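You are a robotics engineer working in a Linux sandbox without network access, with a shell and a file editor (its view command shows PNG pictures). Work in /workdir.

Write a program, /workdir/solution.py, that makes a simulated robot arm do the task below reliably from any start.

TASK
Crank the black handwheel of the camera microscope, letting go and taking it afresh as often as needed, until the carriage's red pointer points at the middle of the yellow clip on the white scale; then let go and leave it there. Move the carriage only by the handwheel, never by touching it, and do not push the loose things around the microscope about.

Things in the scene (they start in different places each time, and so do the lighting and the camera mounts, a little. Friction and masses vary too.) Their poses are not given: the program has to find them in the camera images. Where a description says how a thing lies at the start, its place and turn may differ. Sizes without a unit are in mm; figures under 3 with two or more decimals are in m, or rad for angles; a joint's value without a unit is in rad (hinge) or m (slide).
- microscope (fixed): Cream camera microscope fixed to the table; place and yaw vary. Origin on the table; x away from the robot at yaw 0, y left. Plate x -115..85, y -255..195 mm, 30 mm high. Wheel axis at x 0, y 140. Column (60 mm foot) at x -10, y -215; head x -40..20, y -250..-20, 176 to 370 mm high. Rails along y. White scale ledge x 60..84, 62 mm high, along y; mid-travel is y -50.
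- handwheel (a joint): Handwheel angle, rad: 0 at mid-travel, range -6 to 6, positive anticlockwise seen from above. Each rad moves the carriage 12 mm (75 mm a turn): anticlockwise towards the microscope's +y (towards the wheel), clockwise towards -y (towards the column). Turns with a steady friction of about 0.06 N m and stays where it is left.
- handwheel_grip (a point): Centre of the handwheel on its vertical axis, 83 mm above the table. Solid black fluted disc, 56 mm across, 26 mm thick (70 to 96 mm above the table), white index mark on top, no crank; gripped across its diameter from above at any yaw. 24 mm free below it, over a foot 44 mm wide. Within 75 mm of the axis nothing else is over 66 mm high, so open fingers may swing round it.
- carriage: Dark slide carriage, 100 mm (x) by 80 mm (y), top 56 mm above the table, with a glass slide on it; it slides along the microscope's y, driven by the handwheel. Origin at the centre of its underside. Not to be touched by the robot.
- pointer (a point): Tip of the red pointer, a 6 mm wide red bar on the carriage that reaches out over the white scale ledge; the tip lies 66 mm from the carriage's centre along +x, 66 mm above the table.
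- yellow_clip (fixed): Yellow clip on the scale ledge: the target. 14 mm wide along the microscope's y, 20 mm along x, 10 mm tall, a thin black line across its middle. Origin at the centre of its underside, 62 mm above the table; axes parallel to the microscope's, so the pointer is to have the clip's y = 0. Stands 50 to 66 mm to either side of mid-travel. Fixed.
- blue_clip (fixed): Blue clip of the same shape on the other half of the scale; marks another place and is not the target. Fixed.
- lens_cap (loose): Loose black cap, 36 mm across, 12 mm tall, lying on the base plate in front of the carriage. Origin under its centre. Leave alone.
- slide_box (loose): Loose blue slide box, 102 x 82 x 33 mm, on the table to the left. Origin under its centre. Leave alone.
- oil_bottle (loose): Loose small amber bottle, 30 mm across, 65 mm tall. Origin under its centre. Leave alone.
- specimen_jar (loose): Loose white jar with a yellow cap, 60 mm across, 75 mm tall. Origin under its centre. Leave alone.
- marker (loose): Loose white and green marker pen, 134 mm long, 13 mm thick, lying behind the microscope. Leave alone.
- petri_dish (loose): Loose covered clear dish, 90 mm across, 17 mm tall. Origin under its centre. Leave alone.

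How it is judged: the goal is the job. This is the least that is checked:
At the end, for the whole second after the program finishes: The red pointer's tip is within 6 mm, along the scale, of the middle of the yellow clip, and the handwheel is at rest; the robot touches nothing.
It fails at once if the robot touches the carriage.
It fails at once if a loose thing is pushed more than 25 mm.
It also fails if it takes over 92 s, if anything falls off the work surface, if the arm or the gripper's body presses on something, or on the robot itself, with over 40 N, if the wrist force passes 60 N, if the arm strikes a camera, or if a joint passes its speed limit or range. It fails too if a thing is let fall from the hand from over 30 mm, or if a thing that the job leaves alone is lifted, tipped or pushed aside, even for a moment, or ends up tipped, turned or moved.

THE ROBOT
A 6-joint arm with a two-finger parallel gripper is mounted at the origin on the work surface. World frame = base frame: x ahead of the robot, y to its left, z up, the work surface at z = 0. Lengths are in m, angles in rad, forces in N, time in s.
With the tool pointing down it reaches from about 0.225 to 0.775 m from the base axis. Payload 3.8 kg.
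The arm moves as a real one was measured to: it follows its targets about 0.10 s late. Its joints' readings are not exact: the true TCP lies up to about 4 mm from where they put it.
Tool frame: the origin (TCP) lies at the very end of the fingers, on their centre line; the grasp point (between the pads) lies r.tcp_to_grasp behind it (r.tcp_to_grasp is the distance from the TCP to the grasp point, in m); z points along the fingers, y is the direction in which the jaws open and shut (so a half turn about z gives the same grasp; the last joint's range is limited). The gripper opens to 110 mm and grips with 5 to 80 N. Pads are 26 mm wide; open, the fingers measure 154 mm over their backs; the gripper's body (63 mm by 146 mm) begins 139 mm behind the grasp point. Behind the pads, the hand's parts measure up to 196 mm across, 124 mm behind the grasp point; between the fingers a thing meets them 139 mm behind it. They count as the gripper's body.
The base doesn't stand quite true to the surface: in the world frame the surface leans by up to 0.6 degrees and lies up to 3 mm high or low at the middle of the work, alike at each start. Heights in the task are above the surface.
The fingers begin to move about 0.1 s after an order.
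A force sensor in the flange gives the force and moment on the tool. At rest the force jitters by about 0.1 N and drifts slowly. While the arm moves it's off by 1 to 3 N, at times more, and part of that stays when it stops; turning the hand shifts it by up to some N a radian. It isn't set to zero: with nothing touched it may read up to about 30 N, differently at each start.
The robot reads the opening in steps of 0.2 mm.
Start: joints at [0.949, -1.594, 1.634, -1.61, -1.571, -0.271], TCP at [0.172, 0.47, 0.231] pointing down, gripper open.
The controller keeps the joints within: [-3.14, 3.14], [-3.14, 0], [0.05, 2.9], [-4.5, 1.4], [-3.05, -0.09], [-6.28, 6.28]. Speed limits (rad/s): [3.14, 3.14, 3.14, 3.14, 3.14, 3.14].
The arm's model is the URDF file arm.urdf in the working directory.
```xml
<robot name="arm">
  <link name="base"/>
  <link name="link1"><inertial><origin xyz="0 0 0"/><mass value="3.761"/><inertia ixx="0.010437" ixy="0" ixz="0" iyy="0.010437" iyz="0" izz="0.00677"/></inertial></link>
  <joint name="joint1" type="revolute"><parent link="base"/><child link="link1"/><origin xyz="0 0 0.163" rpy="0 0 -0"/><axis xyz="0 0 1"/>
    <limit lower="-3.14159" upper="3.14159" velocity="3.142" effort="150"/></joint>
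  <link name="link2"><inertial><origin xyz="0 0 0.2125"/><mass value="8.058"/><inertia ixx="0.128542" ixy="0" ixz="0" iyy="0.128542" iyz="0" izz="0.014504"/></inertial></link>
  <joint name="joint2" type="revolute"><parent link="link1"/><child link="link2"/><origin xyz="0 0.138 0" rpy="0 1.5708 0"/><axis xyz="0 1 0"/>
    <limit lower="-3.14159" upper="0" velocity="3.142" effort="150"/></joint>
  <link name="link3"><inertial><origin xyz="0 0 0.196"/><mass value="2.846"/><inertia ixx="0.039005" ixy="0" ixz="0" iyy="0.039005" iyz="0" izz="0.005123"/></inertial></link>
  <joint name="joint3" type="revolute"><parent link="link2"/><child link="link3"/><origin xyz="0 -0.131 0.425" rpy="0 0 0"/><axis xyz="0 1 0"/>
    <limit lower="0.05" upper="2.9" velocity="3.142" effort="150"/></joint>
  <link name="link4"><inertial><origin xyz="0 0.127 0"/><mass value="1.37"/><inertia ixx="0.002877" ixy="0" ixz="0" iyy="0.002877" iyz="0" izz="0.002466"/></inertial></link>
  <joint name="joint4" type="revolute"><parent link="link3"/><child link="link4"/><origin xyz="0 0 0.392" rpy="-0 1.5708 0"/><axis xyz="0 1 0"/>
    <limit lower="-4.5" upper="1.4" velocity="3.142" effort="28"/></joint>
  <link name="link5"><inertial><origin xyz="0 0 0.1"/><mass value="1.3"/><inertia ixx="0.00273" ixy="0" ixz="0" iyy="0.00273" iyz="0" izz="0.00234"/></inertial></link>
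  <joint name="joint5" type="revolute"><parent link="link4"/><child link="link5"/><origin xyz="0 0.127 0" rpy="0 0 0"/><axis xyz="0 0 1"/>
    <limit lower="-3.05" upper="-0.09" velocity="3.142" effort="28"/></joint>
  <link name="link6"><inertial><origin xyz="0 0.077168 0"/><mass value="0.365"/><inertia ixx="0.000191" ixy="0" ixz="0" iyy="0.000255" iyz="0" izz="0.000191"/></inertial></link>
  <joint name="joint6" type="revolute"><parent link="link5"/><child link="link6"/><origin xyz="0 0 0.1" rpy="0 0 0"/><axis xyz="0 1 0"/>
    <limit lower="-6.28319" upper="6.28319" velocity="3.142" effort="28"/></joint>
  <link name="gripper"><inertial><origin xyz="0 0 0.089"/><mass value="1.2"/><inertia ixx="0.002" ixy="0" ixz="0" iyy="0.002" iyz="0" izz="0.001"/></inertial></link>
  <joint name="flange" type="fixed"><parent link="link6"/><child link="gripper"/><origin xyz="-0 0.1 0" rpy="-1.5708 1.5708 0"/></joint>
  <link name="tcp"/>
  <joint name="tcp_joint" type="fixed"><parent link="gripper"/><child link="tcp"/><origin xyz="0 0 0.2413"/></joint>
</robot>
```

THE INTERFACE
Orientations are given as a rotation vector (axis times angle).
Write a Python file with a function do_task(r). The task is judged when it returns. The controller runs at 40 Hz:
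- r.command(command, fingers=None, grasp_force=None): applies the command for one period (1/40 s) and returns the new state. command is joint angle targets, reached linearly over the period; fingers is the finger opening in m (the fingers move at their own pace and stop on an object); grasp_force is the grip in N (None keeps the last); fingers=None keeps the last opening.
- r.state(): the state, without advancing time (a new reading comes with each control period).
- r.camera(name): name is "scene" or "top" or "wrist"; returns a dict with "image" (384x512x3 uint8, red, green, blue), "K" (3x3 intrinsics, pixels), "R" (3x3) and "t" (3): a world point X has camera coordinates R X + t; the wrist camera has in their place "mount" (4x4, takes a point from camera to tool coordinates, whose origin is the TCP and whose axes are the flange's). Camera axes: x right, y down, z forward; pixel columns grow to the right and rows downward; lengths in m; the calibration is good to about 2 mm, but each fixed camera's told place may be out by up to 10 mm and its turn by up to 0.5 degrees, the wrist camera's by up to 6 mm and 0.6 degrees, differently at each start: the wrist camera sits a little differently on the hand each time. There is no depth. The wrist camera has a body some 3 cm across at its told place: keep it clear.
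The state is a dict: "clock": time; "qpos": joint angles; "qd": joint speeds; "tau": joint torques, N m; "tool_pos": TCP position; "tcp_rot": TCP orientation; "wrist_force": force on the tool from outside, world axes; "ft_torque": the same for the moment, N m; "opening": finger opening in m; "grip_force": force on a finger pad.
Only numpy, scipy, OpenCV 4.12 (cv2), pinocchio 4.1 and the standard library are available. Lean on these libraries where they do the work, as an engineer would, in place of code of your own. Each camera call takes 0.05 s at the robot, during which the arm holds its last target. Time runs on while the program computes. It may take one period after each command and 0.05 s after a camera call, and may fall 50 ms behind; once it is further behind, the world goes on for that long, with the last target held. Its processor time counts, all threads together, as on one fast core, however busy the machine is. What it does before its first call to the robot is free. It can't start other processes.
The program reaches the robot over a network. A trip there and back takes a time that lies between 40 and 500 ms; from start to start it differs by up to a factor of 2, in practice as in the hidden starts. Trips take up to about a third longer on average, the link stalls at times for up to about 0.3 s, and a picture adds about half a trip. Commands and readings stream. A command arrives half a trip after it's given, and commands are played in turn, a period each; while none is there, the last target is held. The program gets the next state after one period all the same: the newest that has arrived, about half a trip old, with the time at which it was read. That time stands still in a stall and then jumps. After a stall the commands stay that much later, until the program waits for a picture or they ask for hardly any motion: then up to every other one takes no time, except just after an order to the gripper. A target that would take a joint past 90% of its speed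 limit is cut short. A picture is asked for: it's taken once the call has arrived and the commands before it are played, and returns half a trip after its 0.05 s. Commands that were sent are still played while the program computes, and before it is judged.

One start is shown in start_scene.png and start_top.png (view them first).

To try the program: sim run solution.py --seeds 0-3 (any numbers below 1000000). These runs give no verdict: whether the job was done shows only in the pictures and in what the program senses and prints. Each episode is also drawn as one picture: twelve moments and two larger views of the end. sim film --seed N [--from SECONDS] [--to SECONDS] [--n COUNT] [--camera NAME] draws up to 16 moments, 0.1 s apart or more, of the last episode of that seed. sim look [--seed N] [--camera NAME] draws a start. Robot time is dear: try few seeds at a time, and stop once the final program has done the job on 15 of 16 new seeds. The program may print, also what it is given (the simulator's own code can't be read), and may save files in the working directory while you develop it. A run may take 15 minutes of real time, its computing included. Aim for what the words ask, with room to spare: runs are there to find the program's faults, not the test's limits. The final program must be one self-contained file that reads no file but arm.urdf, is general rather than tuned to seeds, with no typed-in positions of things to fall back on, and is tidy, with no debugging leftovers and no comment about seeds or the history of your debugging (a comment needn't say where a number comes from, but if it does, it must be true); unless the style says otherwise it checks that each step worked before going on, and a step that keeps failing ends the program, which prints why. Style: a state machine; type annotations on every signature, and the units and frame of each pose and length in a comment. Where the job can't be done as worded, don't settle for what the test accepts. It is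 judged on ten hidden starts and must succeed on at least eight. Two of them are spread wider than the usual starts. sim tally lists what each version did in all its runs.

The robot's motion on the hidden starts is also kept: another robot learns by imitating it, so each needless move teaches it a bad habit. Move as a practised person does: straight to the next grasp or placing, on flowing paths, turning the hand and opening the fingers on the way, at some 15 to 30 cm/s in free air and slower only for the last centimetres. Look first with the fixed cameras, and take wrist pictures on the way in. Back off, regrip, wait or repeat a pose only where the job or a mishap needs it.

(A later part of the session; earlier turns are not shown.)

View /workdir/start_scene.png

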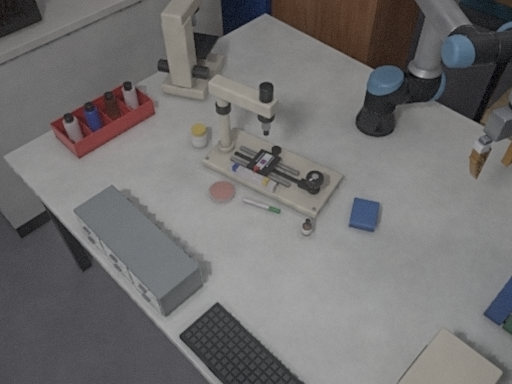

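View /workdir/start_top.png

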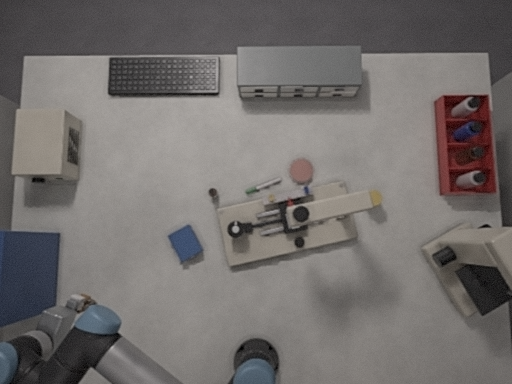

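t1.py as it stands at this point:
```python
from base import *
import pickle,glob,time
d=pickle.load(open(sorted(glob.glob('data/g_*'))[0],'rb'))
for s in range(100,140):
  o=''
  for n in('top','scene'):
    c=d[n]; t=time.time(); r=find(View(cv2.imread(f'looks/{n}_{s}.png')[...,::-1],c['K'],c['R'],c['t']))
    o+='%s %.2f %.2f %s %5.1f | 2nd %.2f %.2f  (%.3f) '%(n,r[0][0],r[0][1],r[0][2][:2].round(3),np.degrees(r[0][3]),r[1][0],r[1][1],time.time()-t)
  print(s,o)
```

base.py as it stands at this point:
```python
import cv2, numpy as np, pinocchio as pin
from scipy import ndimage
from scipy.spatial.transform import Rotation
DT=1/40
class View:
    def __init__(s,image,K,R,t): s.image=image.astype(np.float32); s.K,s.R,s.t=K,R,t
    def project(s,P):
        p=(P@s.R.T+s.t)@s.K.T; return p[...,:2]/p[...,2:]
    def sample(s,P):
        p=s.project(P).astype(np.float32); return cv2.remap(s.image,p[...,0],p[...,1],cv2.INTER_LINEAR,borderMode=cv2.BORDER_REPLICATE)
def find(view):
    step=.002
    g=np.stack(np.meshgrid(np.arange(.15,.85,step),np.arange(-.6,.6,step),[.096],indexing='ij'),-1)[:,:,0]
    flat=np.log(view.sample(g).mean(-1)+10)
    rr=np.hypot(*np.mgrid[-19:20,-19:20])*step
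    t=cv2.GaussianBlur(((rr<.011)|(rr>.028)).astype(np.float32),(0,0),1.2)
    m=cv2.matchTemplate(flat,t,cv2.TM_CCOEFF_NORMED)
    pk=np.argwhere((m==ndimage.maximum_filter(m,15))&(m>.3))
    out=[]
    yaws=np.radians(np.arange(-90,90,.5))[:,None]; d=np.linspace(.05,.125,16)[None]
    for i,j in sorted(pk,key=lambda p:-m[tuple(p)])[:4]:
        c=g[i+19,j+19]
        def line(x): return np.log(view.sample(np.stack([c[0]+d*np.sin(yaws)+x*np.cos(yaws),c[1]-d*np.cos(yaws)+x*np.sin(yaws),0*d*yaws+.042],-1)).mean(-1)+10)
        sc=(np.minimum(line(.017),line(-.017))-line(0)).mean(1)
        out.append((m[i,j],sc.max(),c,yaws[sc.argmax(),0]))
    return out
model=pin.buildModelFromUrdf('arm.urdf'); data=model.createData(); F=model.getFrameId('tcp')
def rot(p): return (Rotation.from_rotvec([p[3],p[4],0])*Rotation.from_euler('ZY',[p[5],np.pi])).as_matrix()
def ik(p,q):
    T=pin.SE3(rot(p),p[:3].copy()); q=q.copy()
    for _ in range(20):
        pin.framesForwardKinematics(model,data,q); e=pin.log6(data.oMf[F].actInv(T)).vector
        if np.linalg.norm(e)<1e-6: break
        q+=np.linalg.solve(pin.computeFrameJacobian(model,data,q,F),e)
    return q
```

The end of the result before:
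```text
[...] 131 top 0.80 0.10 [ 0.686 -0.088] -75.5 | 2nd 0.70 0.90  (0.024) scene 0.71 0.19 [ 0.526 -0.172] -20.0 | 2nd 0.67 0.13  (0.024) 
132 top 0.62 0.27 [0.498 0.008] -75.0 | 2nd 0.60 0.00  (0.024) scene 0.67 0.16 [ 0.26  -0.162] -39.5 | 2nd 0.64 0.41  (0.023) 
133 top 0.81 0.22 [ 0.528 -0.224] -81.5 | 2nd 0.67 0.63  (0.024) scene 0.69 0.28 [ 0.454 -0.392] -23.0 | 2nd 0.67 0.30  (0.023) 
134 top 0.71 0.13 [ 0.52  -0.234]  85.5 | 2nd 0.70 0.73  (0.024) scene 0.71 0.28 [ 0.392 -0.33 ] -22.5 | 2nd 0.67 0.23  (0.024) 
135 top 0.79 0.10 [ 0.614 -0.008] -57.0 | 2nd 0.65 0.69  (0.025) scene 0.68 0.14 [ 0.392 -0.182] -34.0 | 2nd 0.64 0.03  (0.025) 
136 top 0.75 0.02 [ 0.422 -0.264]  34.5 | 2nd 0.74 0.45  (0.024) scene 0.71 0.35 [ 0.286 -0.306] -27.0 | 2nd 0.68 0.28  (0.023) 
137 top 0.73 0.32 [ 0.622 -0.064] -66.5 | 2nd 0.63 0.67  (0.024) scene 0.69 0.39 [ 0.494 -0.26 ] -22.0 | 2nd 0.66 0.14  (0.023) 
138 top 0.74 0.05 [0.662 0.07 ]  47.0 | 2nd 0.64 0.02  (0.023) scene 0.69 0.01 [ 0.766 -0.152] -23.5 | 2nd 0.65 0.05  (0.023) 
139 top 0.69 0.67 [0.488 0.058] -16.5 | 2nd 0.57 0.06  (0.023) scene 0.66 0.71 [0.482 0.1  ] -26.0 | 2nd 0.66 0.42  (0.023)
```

```bash
cd /workdir; python3 - <<'E'
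s=open('base.py').read()
a=s.index("    t=cv2.GaussianBlur"); b=s.index("    out=[]")
s=s[:a]+'''    def band(lo,hi):
        k=((rr>=lo)&(rr<hi)).astype(np.float32); return cv2.matchTemplate(flat,k/k.sum(),cv2.TM_CCORR)
    t=cv2.GaussianBlur(((rr<.011)|(rr>.028)).astype(np.float32),(0,0),1.2)
    m=cv2.matchTemplate(flat,t,cv2.TM_CCOEFF_NORMED)
    m=np.minimum(m,cv2.matchTemplate(flat,t[9:-9,9:-9],cv2.TM_CCOEFF_NORMED)[9:-9,9:-9])
    pk=np.argwhere((m==ndimage.maximum_filter(m,15))&(m>.1))
'''+s[b:]
open('base.py','w').write(s)
E
python3 t1.py; sim tally
```

```text
100 top 0.67 0.45 [0.558 0.126] -14.5 | 2nd 0.44 0.17  (0.088) scene 0.46 0.01 [0.25  0.112] -46.5 | 2nd 0.43 0.71  (0.051) 
101 top 0.76 1.03 [0.488 0.06 ]   2.0 | 2nd 0.45 0.01  (0.039) scene 0.43 0.35 [ 0.348 -0.19 ] -23.5 | 2nd 0.40 0.20  (0.039) 
102 top 0.71 0.68 [0.43 0.02]  -5.5 | 2nd 0.39 0.00  (0.037) scene 0.47 0.90 [0.408 0.02 ]  -2.5 | 2nd 0.44 0.38  (0.041) 
103 top 0.66 0.89 [0.42  0.168]  13.0 | 2nd 0.46 0.16  (0.043) scene 0.49 0.05 [ 0.51  -0.128] -44.0 | 2nd 0.49 0.74  (0.040) 
104 top 0.78 0.71 [0.574 0.092] -13.5 | 2nd 0.46 0.07  (0.047) scene 0.46 0.19 [ 0.212 -0.174]  62.0 | 2nd 0.45 0.22  (0.037) 
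105 top 0.59 0.56 [0.47 0.2 ]  -2.5 | 2nd 0.41 0.01  (0.038) scene 0.59 0.93 [0.452 0.256]   2.0 | 2nd 0.47 0.26  (0.040) 
106 top 0.56 1.03 [0.618 0.072]   0.0 | 2nd 0.43 0.27  (0.035) scene 0.48 0.33 [ 0.478 -0.2  ] -18.0 | 2nd 0.47 0.14  (0.036) 
107 top 0.75 0.89 [0.464 0.056]   8.5 | 2nd 0.40 0.01  (0.037) scene 0.47 0.09 [ 0.51  -0.228] -40.5 | 2nd 0.45 0.39  (0.040) 
108 top 0.64 0.64 [0.588 0.008]  -9.5 | 2nd 0.40 0.00  (0.039) scene 0.48 0.18 [ 0.362 -0.364]  51.5 | 2nd 0.47 0.20  (0.035) 
109 top 0.72 0.93 [0.492 0.104]  -7.5 | 2nd 0.42 0.00  (0.037) scene 0.47 0.21 [ 0.308 -0.168] -28.5 | 2nd 0.40 0.10  (0.037) 
110 top 0.72 0.93 [0.514 0.182]   0.0 | 2nd 0.42 0.28  (0.035) scene 0.47 0.16 [ 0.53 -0.02] -20.5 | 2nd 0.47 0.91  (0.035) 
111 top 0.75 0.89 [0.542 0.014]   5.5 | 2nd 0.48 0.16  (0.031) scene 0.43 0.32 [ 0.428 -0.264] -19.0 | 2nd 0.41 0.00  (0.034) 
112 top 0.60 0.06 [ 0.64  -0.002]  33.0 | 2nd 0.57 0.33  (0.031) scene 0.53 0.84 [0.604 0.308] -18.0 | 2nd 0.47 0.21  (0.036) 
113 top 0.73 0.55 [ 0.43  -0.068]   3.5 | 2nd 0.40 0.00  (0.036) scene 0.44 0.31 [ 0.318 -0.332] -23.0 | 2nd 0.42 0.14  (0.038) 
114 top 0.68 0.72 [ 0.522 -0.066]   5.0 | 2nd 0.42 0.12  (0.036) scene 0.61 1.12 [ 0.494 -0.036]  10.5 | 2nd 0.49 0.24  (0.037) 
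115 top 0.71 0.65 [0.552 0.026]  10.0 | 2nd 0.41 0.26  (0.039) scene 0.58 0.65 [0.53  0.046]  17.0 | 2nd 0.51 0.24  (0.038) 
116 top 0.61 0.53 [0.468 0.092]  17.5 | 2nd 0.51 0.05  (0.038) scene 0.58 0.74 [0.446 0.092]  23.0 | 2nd 0.44 0.36  (0.038) 
117 top 0.66 0.79 [0.522 0.066]  -5.0 | 2nd 0.45 0.05  (0.037) scene 0.53 0.58 [0.526 0.108]  -3.0 | 2nd 0.40 0.21  (0.036) 
118 top 0.52 0.52 [0.502 0.244]  -8.0 | 2nd 0.41 0.29  (0.038) scene 0.51 0.74 [0.48  0.304]  -7.5 | 2nd 0.49 0.16  (0.037) 
119 top 0.71 0.94 [0.63  0.052] -12.0 | 2nd 0.39 0.02  (0.048) scene 0.46 0.30 [ 0.44  -0.188] -24.0 | 2nd 0.39 0.05  (0.040) 
120 top 0.74 0.94 [0.474 0.062]   6.0 | 2nd 0.48 0.11  (0.036) scene 0.53 0.02 [ 0.61  -0.296] -42.5 | 2nd 0.45 0.06  (0.038) 
121 top 0.72 0.60 [0.512 0.146]   2.0 | 2nd 0.38 0.04  (0.036) scene 0.56 0.23 [ 0.584 -0.032] -78.5 | 2nd 0.54 0.90  (0.036) 
122 top 0.61 0.49 [ 0.582 -0.05 ]  -8.5 | 2nd 0.40 0.03  (0.038) scene 0.52 1.09 [ 0.562 -0.008]  -8.5 | 2nd 0.50 0.10  (0.039) 
123 top 0.58 0.80 [ 0.592 -0.04 ] -11.0 | 2nd 0.41 0.10  (0.038) scene 0.53 1.22 [ 0.59 -0.03]  -7.0 | 2nd 0.49 0.17  (0.036) 
124 top 0.73 0.77 [0.572 0.066]   7.5 | 2nd 0.43 0.14  (0.036) scene 0.50 0.13 [ 0.468 -0.186] -16.0 | 2nd 0.43 0.02  (0.039) 
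125 top 0.66 0.57 [ 0.56  -0.012] -10.0 | 2nd 0.40 0.00  (0.035) scene 0.47 0.02 [ 0.356 -0.56 ] -27.0 | 2nd 0.47 0.28  (0.033) 
126 top 0.69 0.69 [0.478 0.138]  16.0 | 2nd 0.38 0.00  (0.035) scene 0.61 0.57 [0.426 0.182]  18.5 | 2nd 0.46 0.07  (0.035) 
127 top 0.72 0.55 [0.452 0.072]  11.0 | 2nd 0.46 0.01  (0.034) scene 0.59 0.55 [0.464 0.088]  19.5 | 2nd 0.46 0.03  (0.036) 
128 top 0.72 0.79 [0.484 0.208]  -1.5 | 2nd 0.42 0.30  (0.034) scene 0.48 0.32 [ 0.278 -0.052] -28.0 | 2nd 0.42 0.29  (0.033) 
129 top 0.70 0.91 [ 0.484 -0.04 ]  14.5 | 2nd 0.44 0.05  (0.031) scene 0.49 0.17 [ 0.576 -0.208]  -7.0 | 2nd 0.42 0.30  (0.036) 
130 top 0.61 0.78 [ 0.538 -0.036]  -4.0 | 2nd 0.40 0.01  (0.032) scene 0.46 0.36 [ 0.414 -0.358] -19.5 | 2nd 0.46 0.67  (0.034) 
131 top 0.70 0.90 [0.68  0.096] -11.5 | 2nd 0.43 0.02  (0.034) scene 0.45 0.19 [ 0.526 -0.172] -20.0 | 2nd 0.40 0.16  (0.036) 
132 top 0.56 0.50 [0.44  0.184]  13.0 | 2nd 0.44 0.04  (0.036) scene 0.57 0.91 [0.414 0.196]  19.0 | 2nd 0.51 0.38  (0.032) 
133 top 0.67 0.63 [ 0.498 -0.006]   3.0 | 2nd 0.42 0.02  (0.033) scene 0.51 0.25 [ 0.586 -0.146] -10.0 | 2nd 0.46 0.31  (0.032) 
134 top 0.70 0.73 [ 0.476 -0.006]  10.5 | 2nd 0.42 0.15  (0.035) scene 0.57 0.88 [ 0.478 -0.012]  14.5 | 2nd 0.45 0.28  (0.035) 
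135 top 0.65 0.69 [0.522 0.17 ]  16.5 | 2nd 0.48 0.08  (0.033) scene 0.57 0.49 [0.498 0.174]  26.5 | 2nd 0.47 0.13  (0.035) 
136 top 0.74 0.45 [ 0.452 -0.03 ]  -3.5 | 2nd 0.43 0.01  (0.035) scene 0.46 0.18 [ 0.478 -0.19 ] -15.5 | 2nd 0.45 0.07  (0.034) 
137 top 0.63 0.67 [0.574 0.124]   4.0 | 2nd 0.45 0.06  (0.035) scene 0.55 1.27 [0.536 0.178]   8.0 | 2nd 0.48 0.55  (0.036) 
138 top 0.58 0.47 [0.57 0.23]  15.0 | 2nd 0.46 0.13  (0.037) scene 0.55 1.06 [0.546 0.242]  19.5 | 2nd 0.41 0.38  (0.039) 
139 top 0.69 0.67 [0.488 0.058] -16.5 | 2nd 0.43 0.04  (0.034) scene 0.51 0.17 [ 0.446 -0.13 ] -24.0 | 2nd 0.47 0.26  (0.034) 
version 1, grab.py: 3 runs, on seeds 0-2; peak wrist force 0 N, highest fall 0 mm, largest shift of a thing to be left alone 0 mm
The program as it stands hasn't run.
```

```bash
cd /workdir; cp base.py ex1.py; cat >> ex1.py <<'E'
import pickle,time
def do_task(r):
    d={}
    def snap(k,n): c=r.camera(n); c['q']=q.copy(); c['s']=r.state(); d[k]=c; return c
    s=r.state(); q=s['qpos'].copy(); R=Rotation.from_rotvec(s['tcp_rot']).as_matrix()
    p=np.r_[s['tool_pos'],0,0,np.arctan2(-R[1,0],-R[0,0])]
    c=snap('top','top'); snap('scene','scene'); snap('w0','wrist')
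    _,_,w,yaw=max(find(View(c['image'],c['K'],c['R'],c['t'])),key=lambda x:x[0]+x[1]); print(w,yaw)
    def go(g,T):
        nonlocal p,q
        for u in np.linspace(0,1,int(T*40)):
            q=ik(p+(g-p)*u*u*(3-2*u),q); r.command(q)
        for _ in range(8): r.command(q)
        p=g
    t=-np.radians(15)
    go(np.r_[w[:2],.2,t*np.cos(yaw),t*np.sin(yaw),yaw],2.5); snap('w1','wrist')
    go(np.r_[w[:2],.11,0,0,yaw],1); snap('w2','wrist'); snap('scene2','scene')
    go(np.r_[w[:2],.11,0,0,yaw+np.pi],2.2); snap('w3','wrist')
    pickle.dump(d,open("data/e_%03d_%03d.pkl"%(w[0]*1000,w[1]*1000),"wb"))
E
sim run ex1.py --seeds 110-111; python3 -c "
import cv2,numpy as np,pickle,glob
cv2.imwrite('data/m.png',np.vstack([np.hstack([cv2.resize(pickle.load(open(f,'rb'))[k]['image'][...,::-1],None,fx=1.7,fy=1.7,interpolation=2) for f in sorted(glob.glob('data/e_*'))]) for k in ('w1','w2')]))"
```

View /workdir/data/m.png

```text
seed 110: ran (10.6 s)
  peaks (forces smoothed over 0.04 s; joint_speed as a share of its limit): {'wrist_N': 0.78, 'joint_speed': 0.68}
  printed:
    [0.494 0.208 0.096] 0.0
seed 111: ran (10.33 s, 0.05 s of it while the program computed)
  peaks (forces smoothed over 0.04 s; joint_speed as a share of its limit): {'wrist_N': 0.83, 'joint_speed': 0.68}
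  printed:
    [0.544 0.006 0.096] 0.06981317007977318
seed 110 drawn, picture: /workdir/pics/film_5_110.png
seed 111 drawn, picture: /workdir/pics/film_5_111.png
2 run
```

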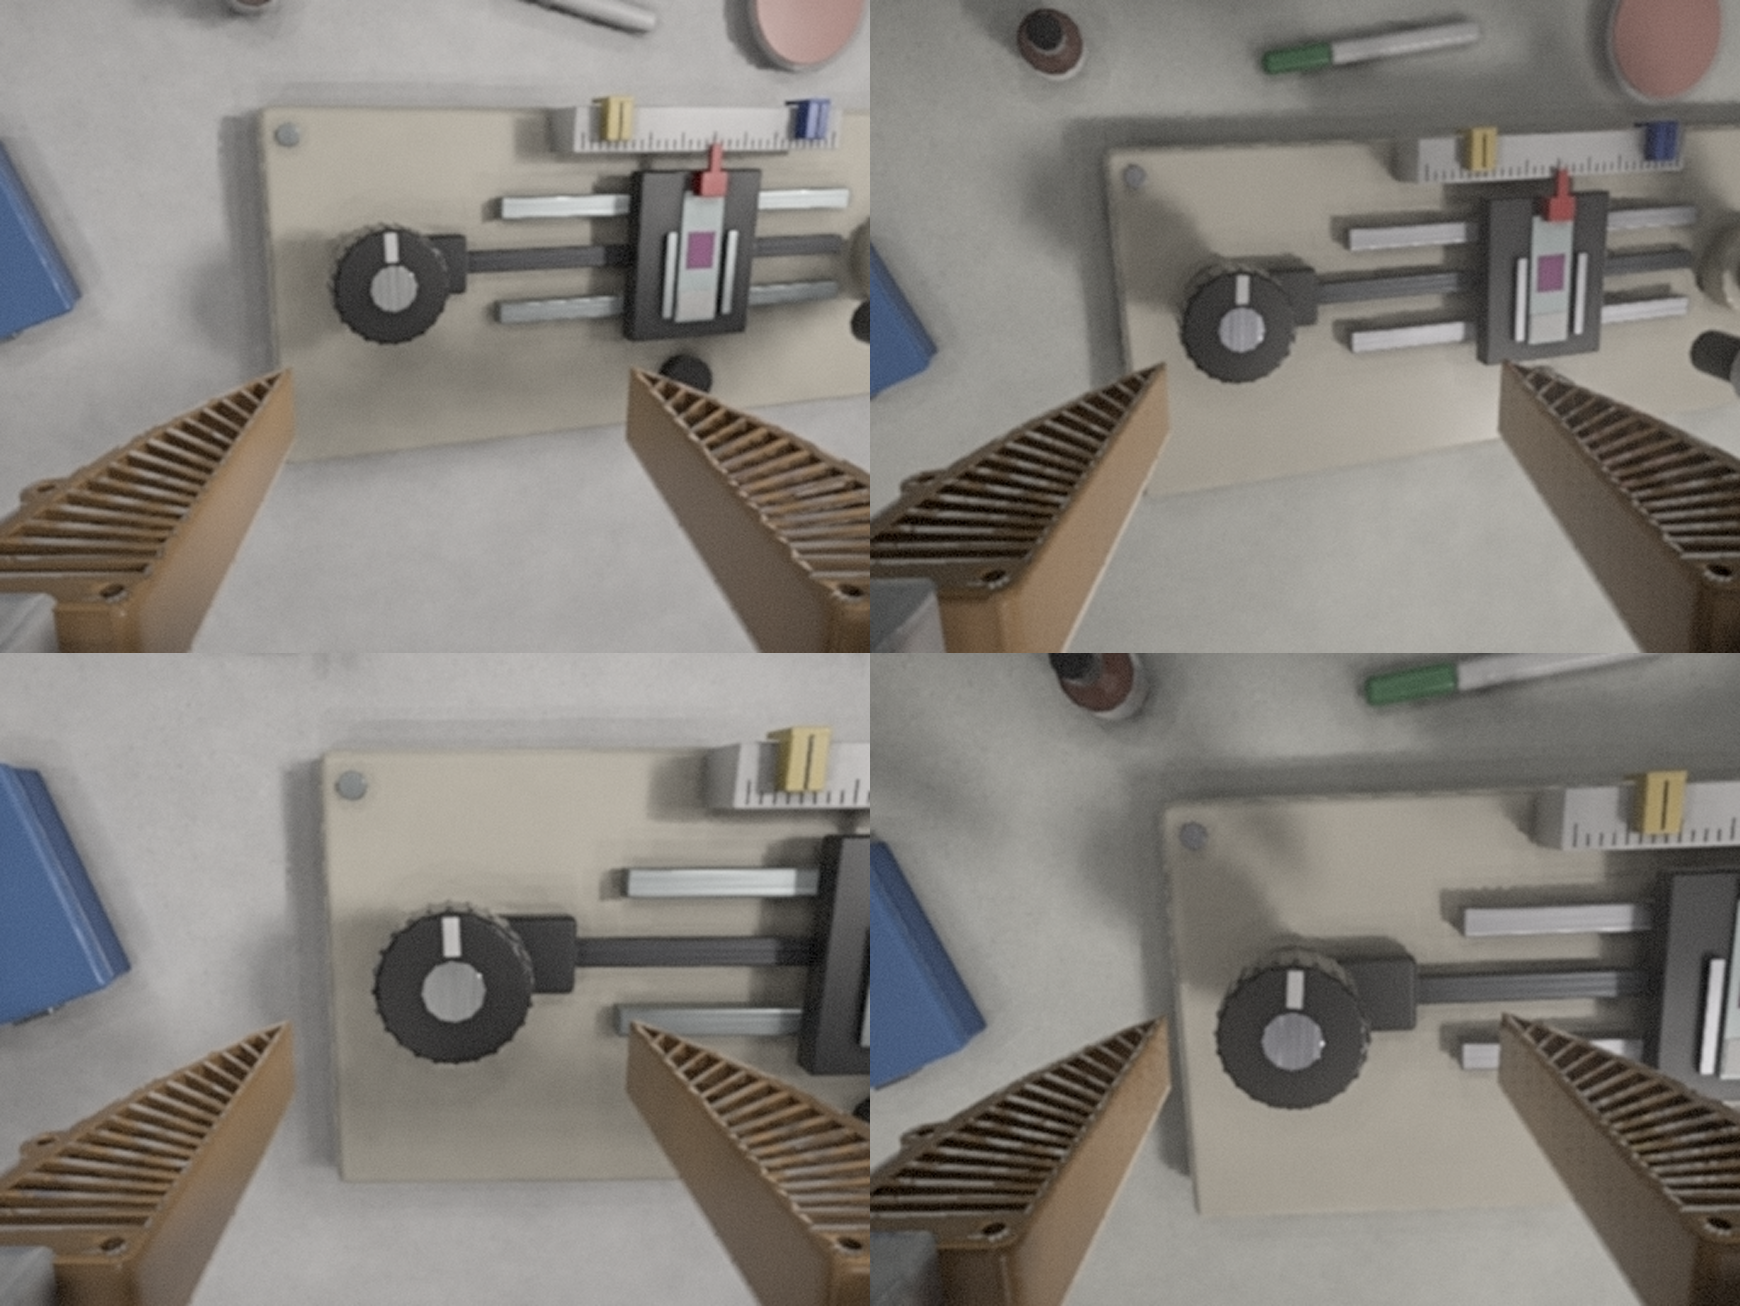

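```bash
cd /workdir; cat > t2.py <<'E'
from base import *
import pickle,glob,itertools
from scipy.optimize import least_squares
np.set_printoptions(suppress=True,precision=2,linewidth=150)
D=[pickle.load(open(f,'rb')) for f in sorted(glob.glob('data/e_*'))]
K=D[0]['w0']['K']; M=D[0]['w0']['mount']; print(D[1]['w0']['mount']-M)
ims=[d['w0']['image'] for d in D]+[cv2.imread(f)[...,::-1] for f in sorted(glob.glob('looks/wrist*'))]
h=.1105/2
def segs(m):
    a,b,c,e,f=m; S=[]
    w=lambda z:a+(b-a)*z/-.07
    for s in(1,-1):
        S+=[[[-a*.7,s*(h+c),0],[a*.7,s*(h+c),0]],[[w(-.005),s*(h+c),-.005],[b,s*(h+c),-.07]],[[-w(-.02),s*(h+e),-.02],[-b,s*(h+f),-.07]]]
    return np.array(S)
u=np.linspace(0,1,14)[None,:,None]
def proj(x,S):
    R=Rotation.from_rotvec(x[3:]).as_matrix()@M[:3,:3]; P=S[:,:1]*(1-u)+S[:,1:]*u
    p=(P-M[:3,3]-x[:3])@R@K.T; p=p[...,:2]/p[...,2:]
    d=p[:,-1]-p[:,0]; n=np.c_[-d[:,1],d[:,0]]/np.linalg.norm(d,axis=1)[:,None]
    return p.reshape(-1,2),np.repeat(n,14,0)
def grad(im,p,n,o):
    f=lambda k:cv2.remap(im,(p[:,None]+n[:,None]*(o+k)[None,:,None]).astype(np.float32),None,cv2.INTER_LINEAR,borderMode=1)
    return np.linalg.norm(f(.8)-f(-.8),axis=-1)
m=np.array([.0125,.013,0,.007,.017])
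ims=[cv2.GaussianBlur(i.astype(np.float32),(0,0),.8) for i in ims]
X=[]
for im in ims:
    best=max((np.r_[a,b,c,0,0,0]*1e-3 for a,b,c in itertools.product(range(-9,10),range(-9,10),range(-6,7,2))),key=lambda x:np.minimum(grad(im,*proj(x,segs(m)[[0,1,3,4]]),np.zeros(1)),25).sum()); X.append(best)
X=np.array(X); sg=np.r_[[.003]*3,[.005]*3]
for W in(9,4,2,2):
    o=np.arange(-W,W+.01,.125); E=[]
    for im,x in zip(ims,X):
        p,n=proj(x,segs(m)); E.append(p+n*o[grad(im,p,n,o).argmax(1)][:,None])
    def res(v):
        out=[]
        for x,e in zip(v[5:].reshape(-1,6),E):
            p,n=proj(x,segs(v[:5])); out+=[((e-p)*n).sum(1)/.5,x/sg]
        return np.concatenate(out)
    s=least_squares(res,np.r_[m,X.ravel()],loss='soft_l1',x_scale=1e-3,max_nfev=25); m=s.x[:5]; X=s.x[5:].reshape(-1,6); print(m*1e3,np.median(abs(s.fun))*.5)
print(X*1e3,X.mean(0)*1e3); print(np.median(s.fun.reshape(len(X),-1)[:,:84],0).reshape(6,14)*.5)
vis=[]
for im,x in list(zip(ims,X))[:6]:
    v=cv2.resize(im[...,::-1],None,fx=2,fy=2)
    for p in proj(x,segs(m))[0]: cv2.circle(v,tuple(np.round(p*2+.5).astype(int)),1,(0,255,0),-1)
    vis.append(v[380:])
cv2.imwrite('data/m.png',np.hstack([np.vstack(vis[:3]),np.vstack(vis[3:])]))
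def view(c,x):
    T=np.eye(4);T[:3,:3]=Rotation.from_rotvec(c['s']['tcp_rot']).as_matrix();T[:3,3]=c['s']['tool_pos']
    N=M.copy();N[:3,:3]=Rotation.from_rotvec(x[3:]).as_matrix()@M[:3,:3];N[:3,3]+=x[:3];I=np.linalg.inv(T@N);return View(c['image'],K,I[:3,:3],I[:3,3])
for d,x in zip(D,X):
  for xx in (0*x,x):
    A=0;B=0
    for k in('w1','w2','w3'):
        v=view(d[k],xx); c=d[k]['s']['tool_pos']; g=np.stack(np.meshgrid(c[0]+np.arange(-.04,.04,.00025),c[1]+np.arange(-.04,.04,.00025),[.098],indexing='ij'),-1)[:,:,0]
        rr=np.hypot(*np.mgrid[-60:61,-60:61])*.00025
        mm=cv2.matchTemplate(v.sample(g).mean(-1),(rr<.011).astype(np.float32),cv2.TM_CCOEFF_NORMED); i,j=np.unravel_index(mm.argmax(),mm.shape); P=g[i+60,j+60]
        print(k,P*1e3,mm.max(),(d[k]['q']-d[k]['s']['qpos'])*1e3)
        n=P+v.R.T@v.t;n/=np.linalg.norm(n);Q=np.eye(3)-np.outer(n,n);A=A+Q;B=B+Q@P
    print(' tri',np.linalg.solve(A,B)*1e3)
E
python3 t2.py
```

View /workdir/data/m.png

```text
[[ 0.  0. -0.  0.]
 [-0.  0. -0. -0.]
 [-0.  0.  0. -0.]
 [ 0.  0.  0.  0.]]
[14.64 14.93  0.06  3.83 14.7 ] 0.33589282319124847
[12.67 12.98 -0.11  8.65 27.28] 0.27534775603737094
[11.89 12.08 -0.18 12.51 32.89] 0.23590351289641015
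[12.06 12.28 -0.18 12.16 31.69] 0.2511785450529529
[[ -2.57  -0.08   3.16  -2.71   0.96   0.58]
 [ -0.8    0.16   0.63  -2.7   -0.41  10.66]
 [ -2.47   0.67   0.42  -0.17  -2.37  -5.39]
 [ -1.08   0.7    2.03  -0.31  -3.93   6.  ]
 [  3.08  -1.27  -4.68  -5.32   1.18   3.29]
 [ -1.01   3.21  -0.34  -0.72  -4.35  -0.86]
 [ -1.85  -1.44   1.33  -3.67  -0.54   0.64]
 [  1.91   5.27   1.29  -0.07  -0.24   6.54]
 [  0.43   1.04   2.12   1.87   3.04   1.24]
 [  0.7    3.64  -1.69  10.3    2.58   5.62]
 [ -2.64   0.06  -3.61  -1.31  -3.56  -5.22]
 [  2.9    3.69   0.95 -12.26  -2.61  -0.61]
 [ -2.78  -0.38   3.37  -3.45   2.02   1.59]
 [ -0.81   0.25   0.5   -2.32  -0.37  10.61]
 [  1.92   3.58   1.56  -0.77  -0.57   2.71]
 [  4.79   1.     0.83  -5.47   6.    -4.19]
 [ -1.13   2.14  -2.9    4.56   1.82  -5.72]
 [  3.04   1.17  -5.59   3.76   3.95  -4.11]
 [  6.07  -1.52  -0.74   2.45   0.3   -6.99]
 [  2.9   -0.66  -4.93  -7.47   2.1    0.4 ]
 [  2.92  -0.94  -2.39   0.49  -9.23  -4.36]
 [ -4.16   3.12   2.58   1.05  -5.95  -7.75]] [ 0.43  1.06 -0.28 -1.1  -0.46  0.21]
[[ 0.27 -0.02 -0.06 -0.08  0.01 -0.13 -0.02  0.   -0.04 -0.04 -0.03  0.01 -0.07 -0.01]
 [ 0.2   0.12  0.22  0.09  0.13  0.12 -0.02  0.05 -0.01  0.18  0.04  0.13  0.06 -0.23]
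 [-1.41 -0.47 -0.09  0.21 -0.71  0.33  0.84  0.55  0.94  0.82 -0.62  0.08 -0.77 -0.98]
 [-0.16 -0.03  0.08  0.   -0.02  0.05 -0.04 -0.12 -0.02 -0.    0.05 -0.01 -0.09 -0.1 ]
 [ 0.2   0.33  0.08  0.11 -0.01 -0.01  0.04 -0.09  0.23 -0.05  0.37 -0.09 -0.09 -0.07]
 [ 1.34  0.31 -0.41  0.1   1.1  -0.5  -0.77 -0.79 -0.96 -0.86 -0.79  0.67  1.04  0.37]]
w1 [509.5 209.   98. ] 0.89975995 [ 0.   -0.   -0.   -0.    0.    0.01]
w2 [509.26 209.49  98.  ] 0.8970895 [ 0.01 -0.01  0.01 -0.01  0.01 -0.01]
w3 [515.75 210.75  98.  ] 0.9369765 [-0.   -0.01 -0.    0.   -0.   -0.03]
 tri [511.62 210.28 107.07]
w1 [512.5  209.75  98.  ] 0.8918361 [ 0.   -0.   -0.   -0.    0.    0.01]
w2 [512.26 209.99  98.  ] 0.88343996 [ 0.01 -0.01  0.01 -0.01  0.01 -0.01]
w3 [512. 210.  98.] 0.92749816 [-0.   -0.01 -0.    0.   -0.   -0.03]
 tri [512.25 209.89  97.63]
w1 [539.5  17.5  98. ] 0.8978753 [ 0.01 -0.01  0.    0.    0.    0.01]
w2 [540.    17.72  98.  ] 0.8719231 [ 0.01 -0.02  0.02 -0.03  0.06 -0.04]
w3 [540.5   20.75  98.  ] 0.9016867 [-0.    0.   -0.   -0.   -0.   -0.05]
 tri [540.21  18.72 100.34]
w1 [541.   19.5  98. ] 0.8941446 [ 0.01 -0.01  0.    0.    0.    0.01]
w2 [541.    19.47  98.  ] 0.86894125 [ 0.01 -0.02  0.02 -0.03  0.06 -0.04]
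w3 [539.75  19.25  98.  ] 0.89814395 [-0.    0.   -0.   -0.   -0.   -0.05]
 tri [540.42  19.37  96.22]
[ WARN:0@13.698] global loadsave.cpp:1063 imwrite_ Unsupported depth image for selected encoder is fallbacked to CV_8U.
```

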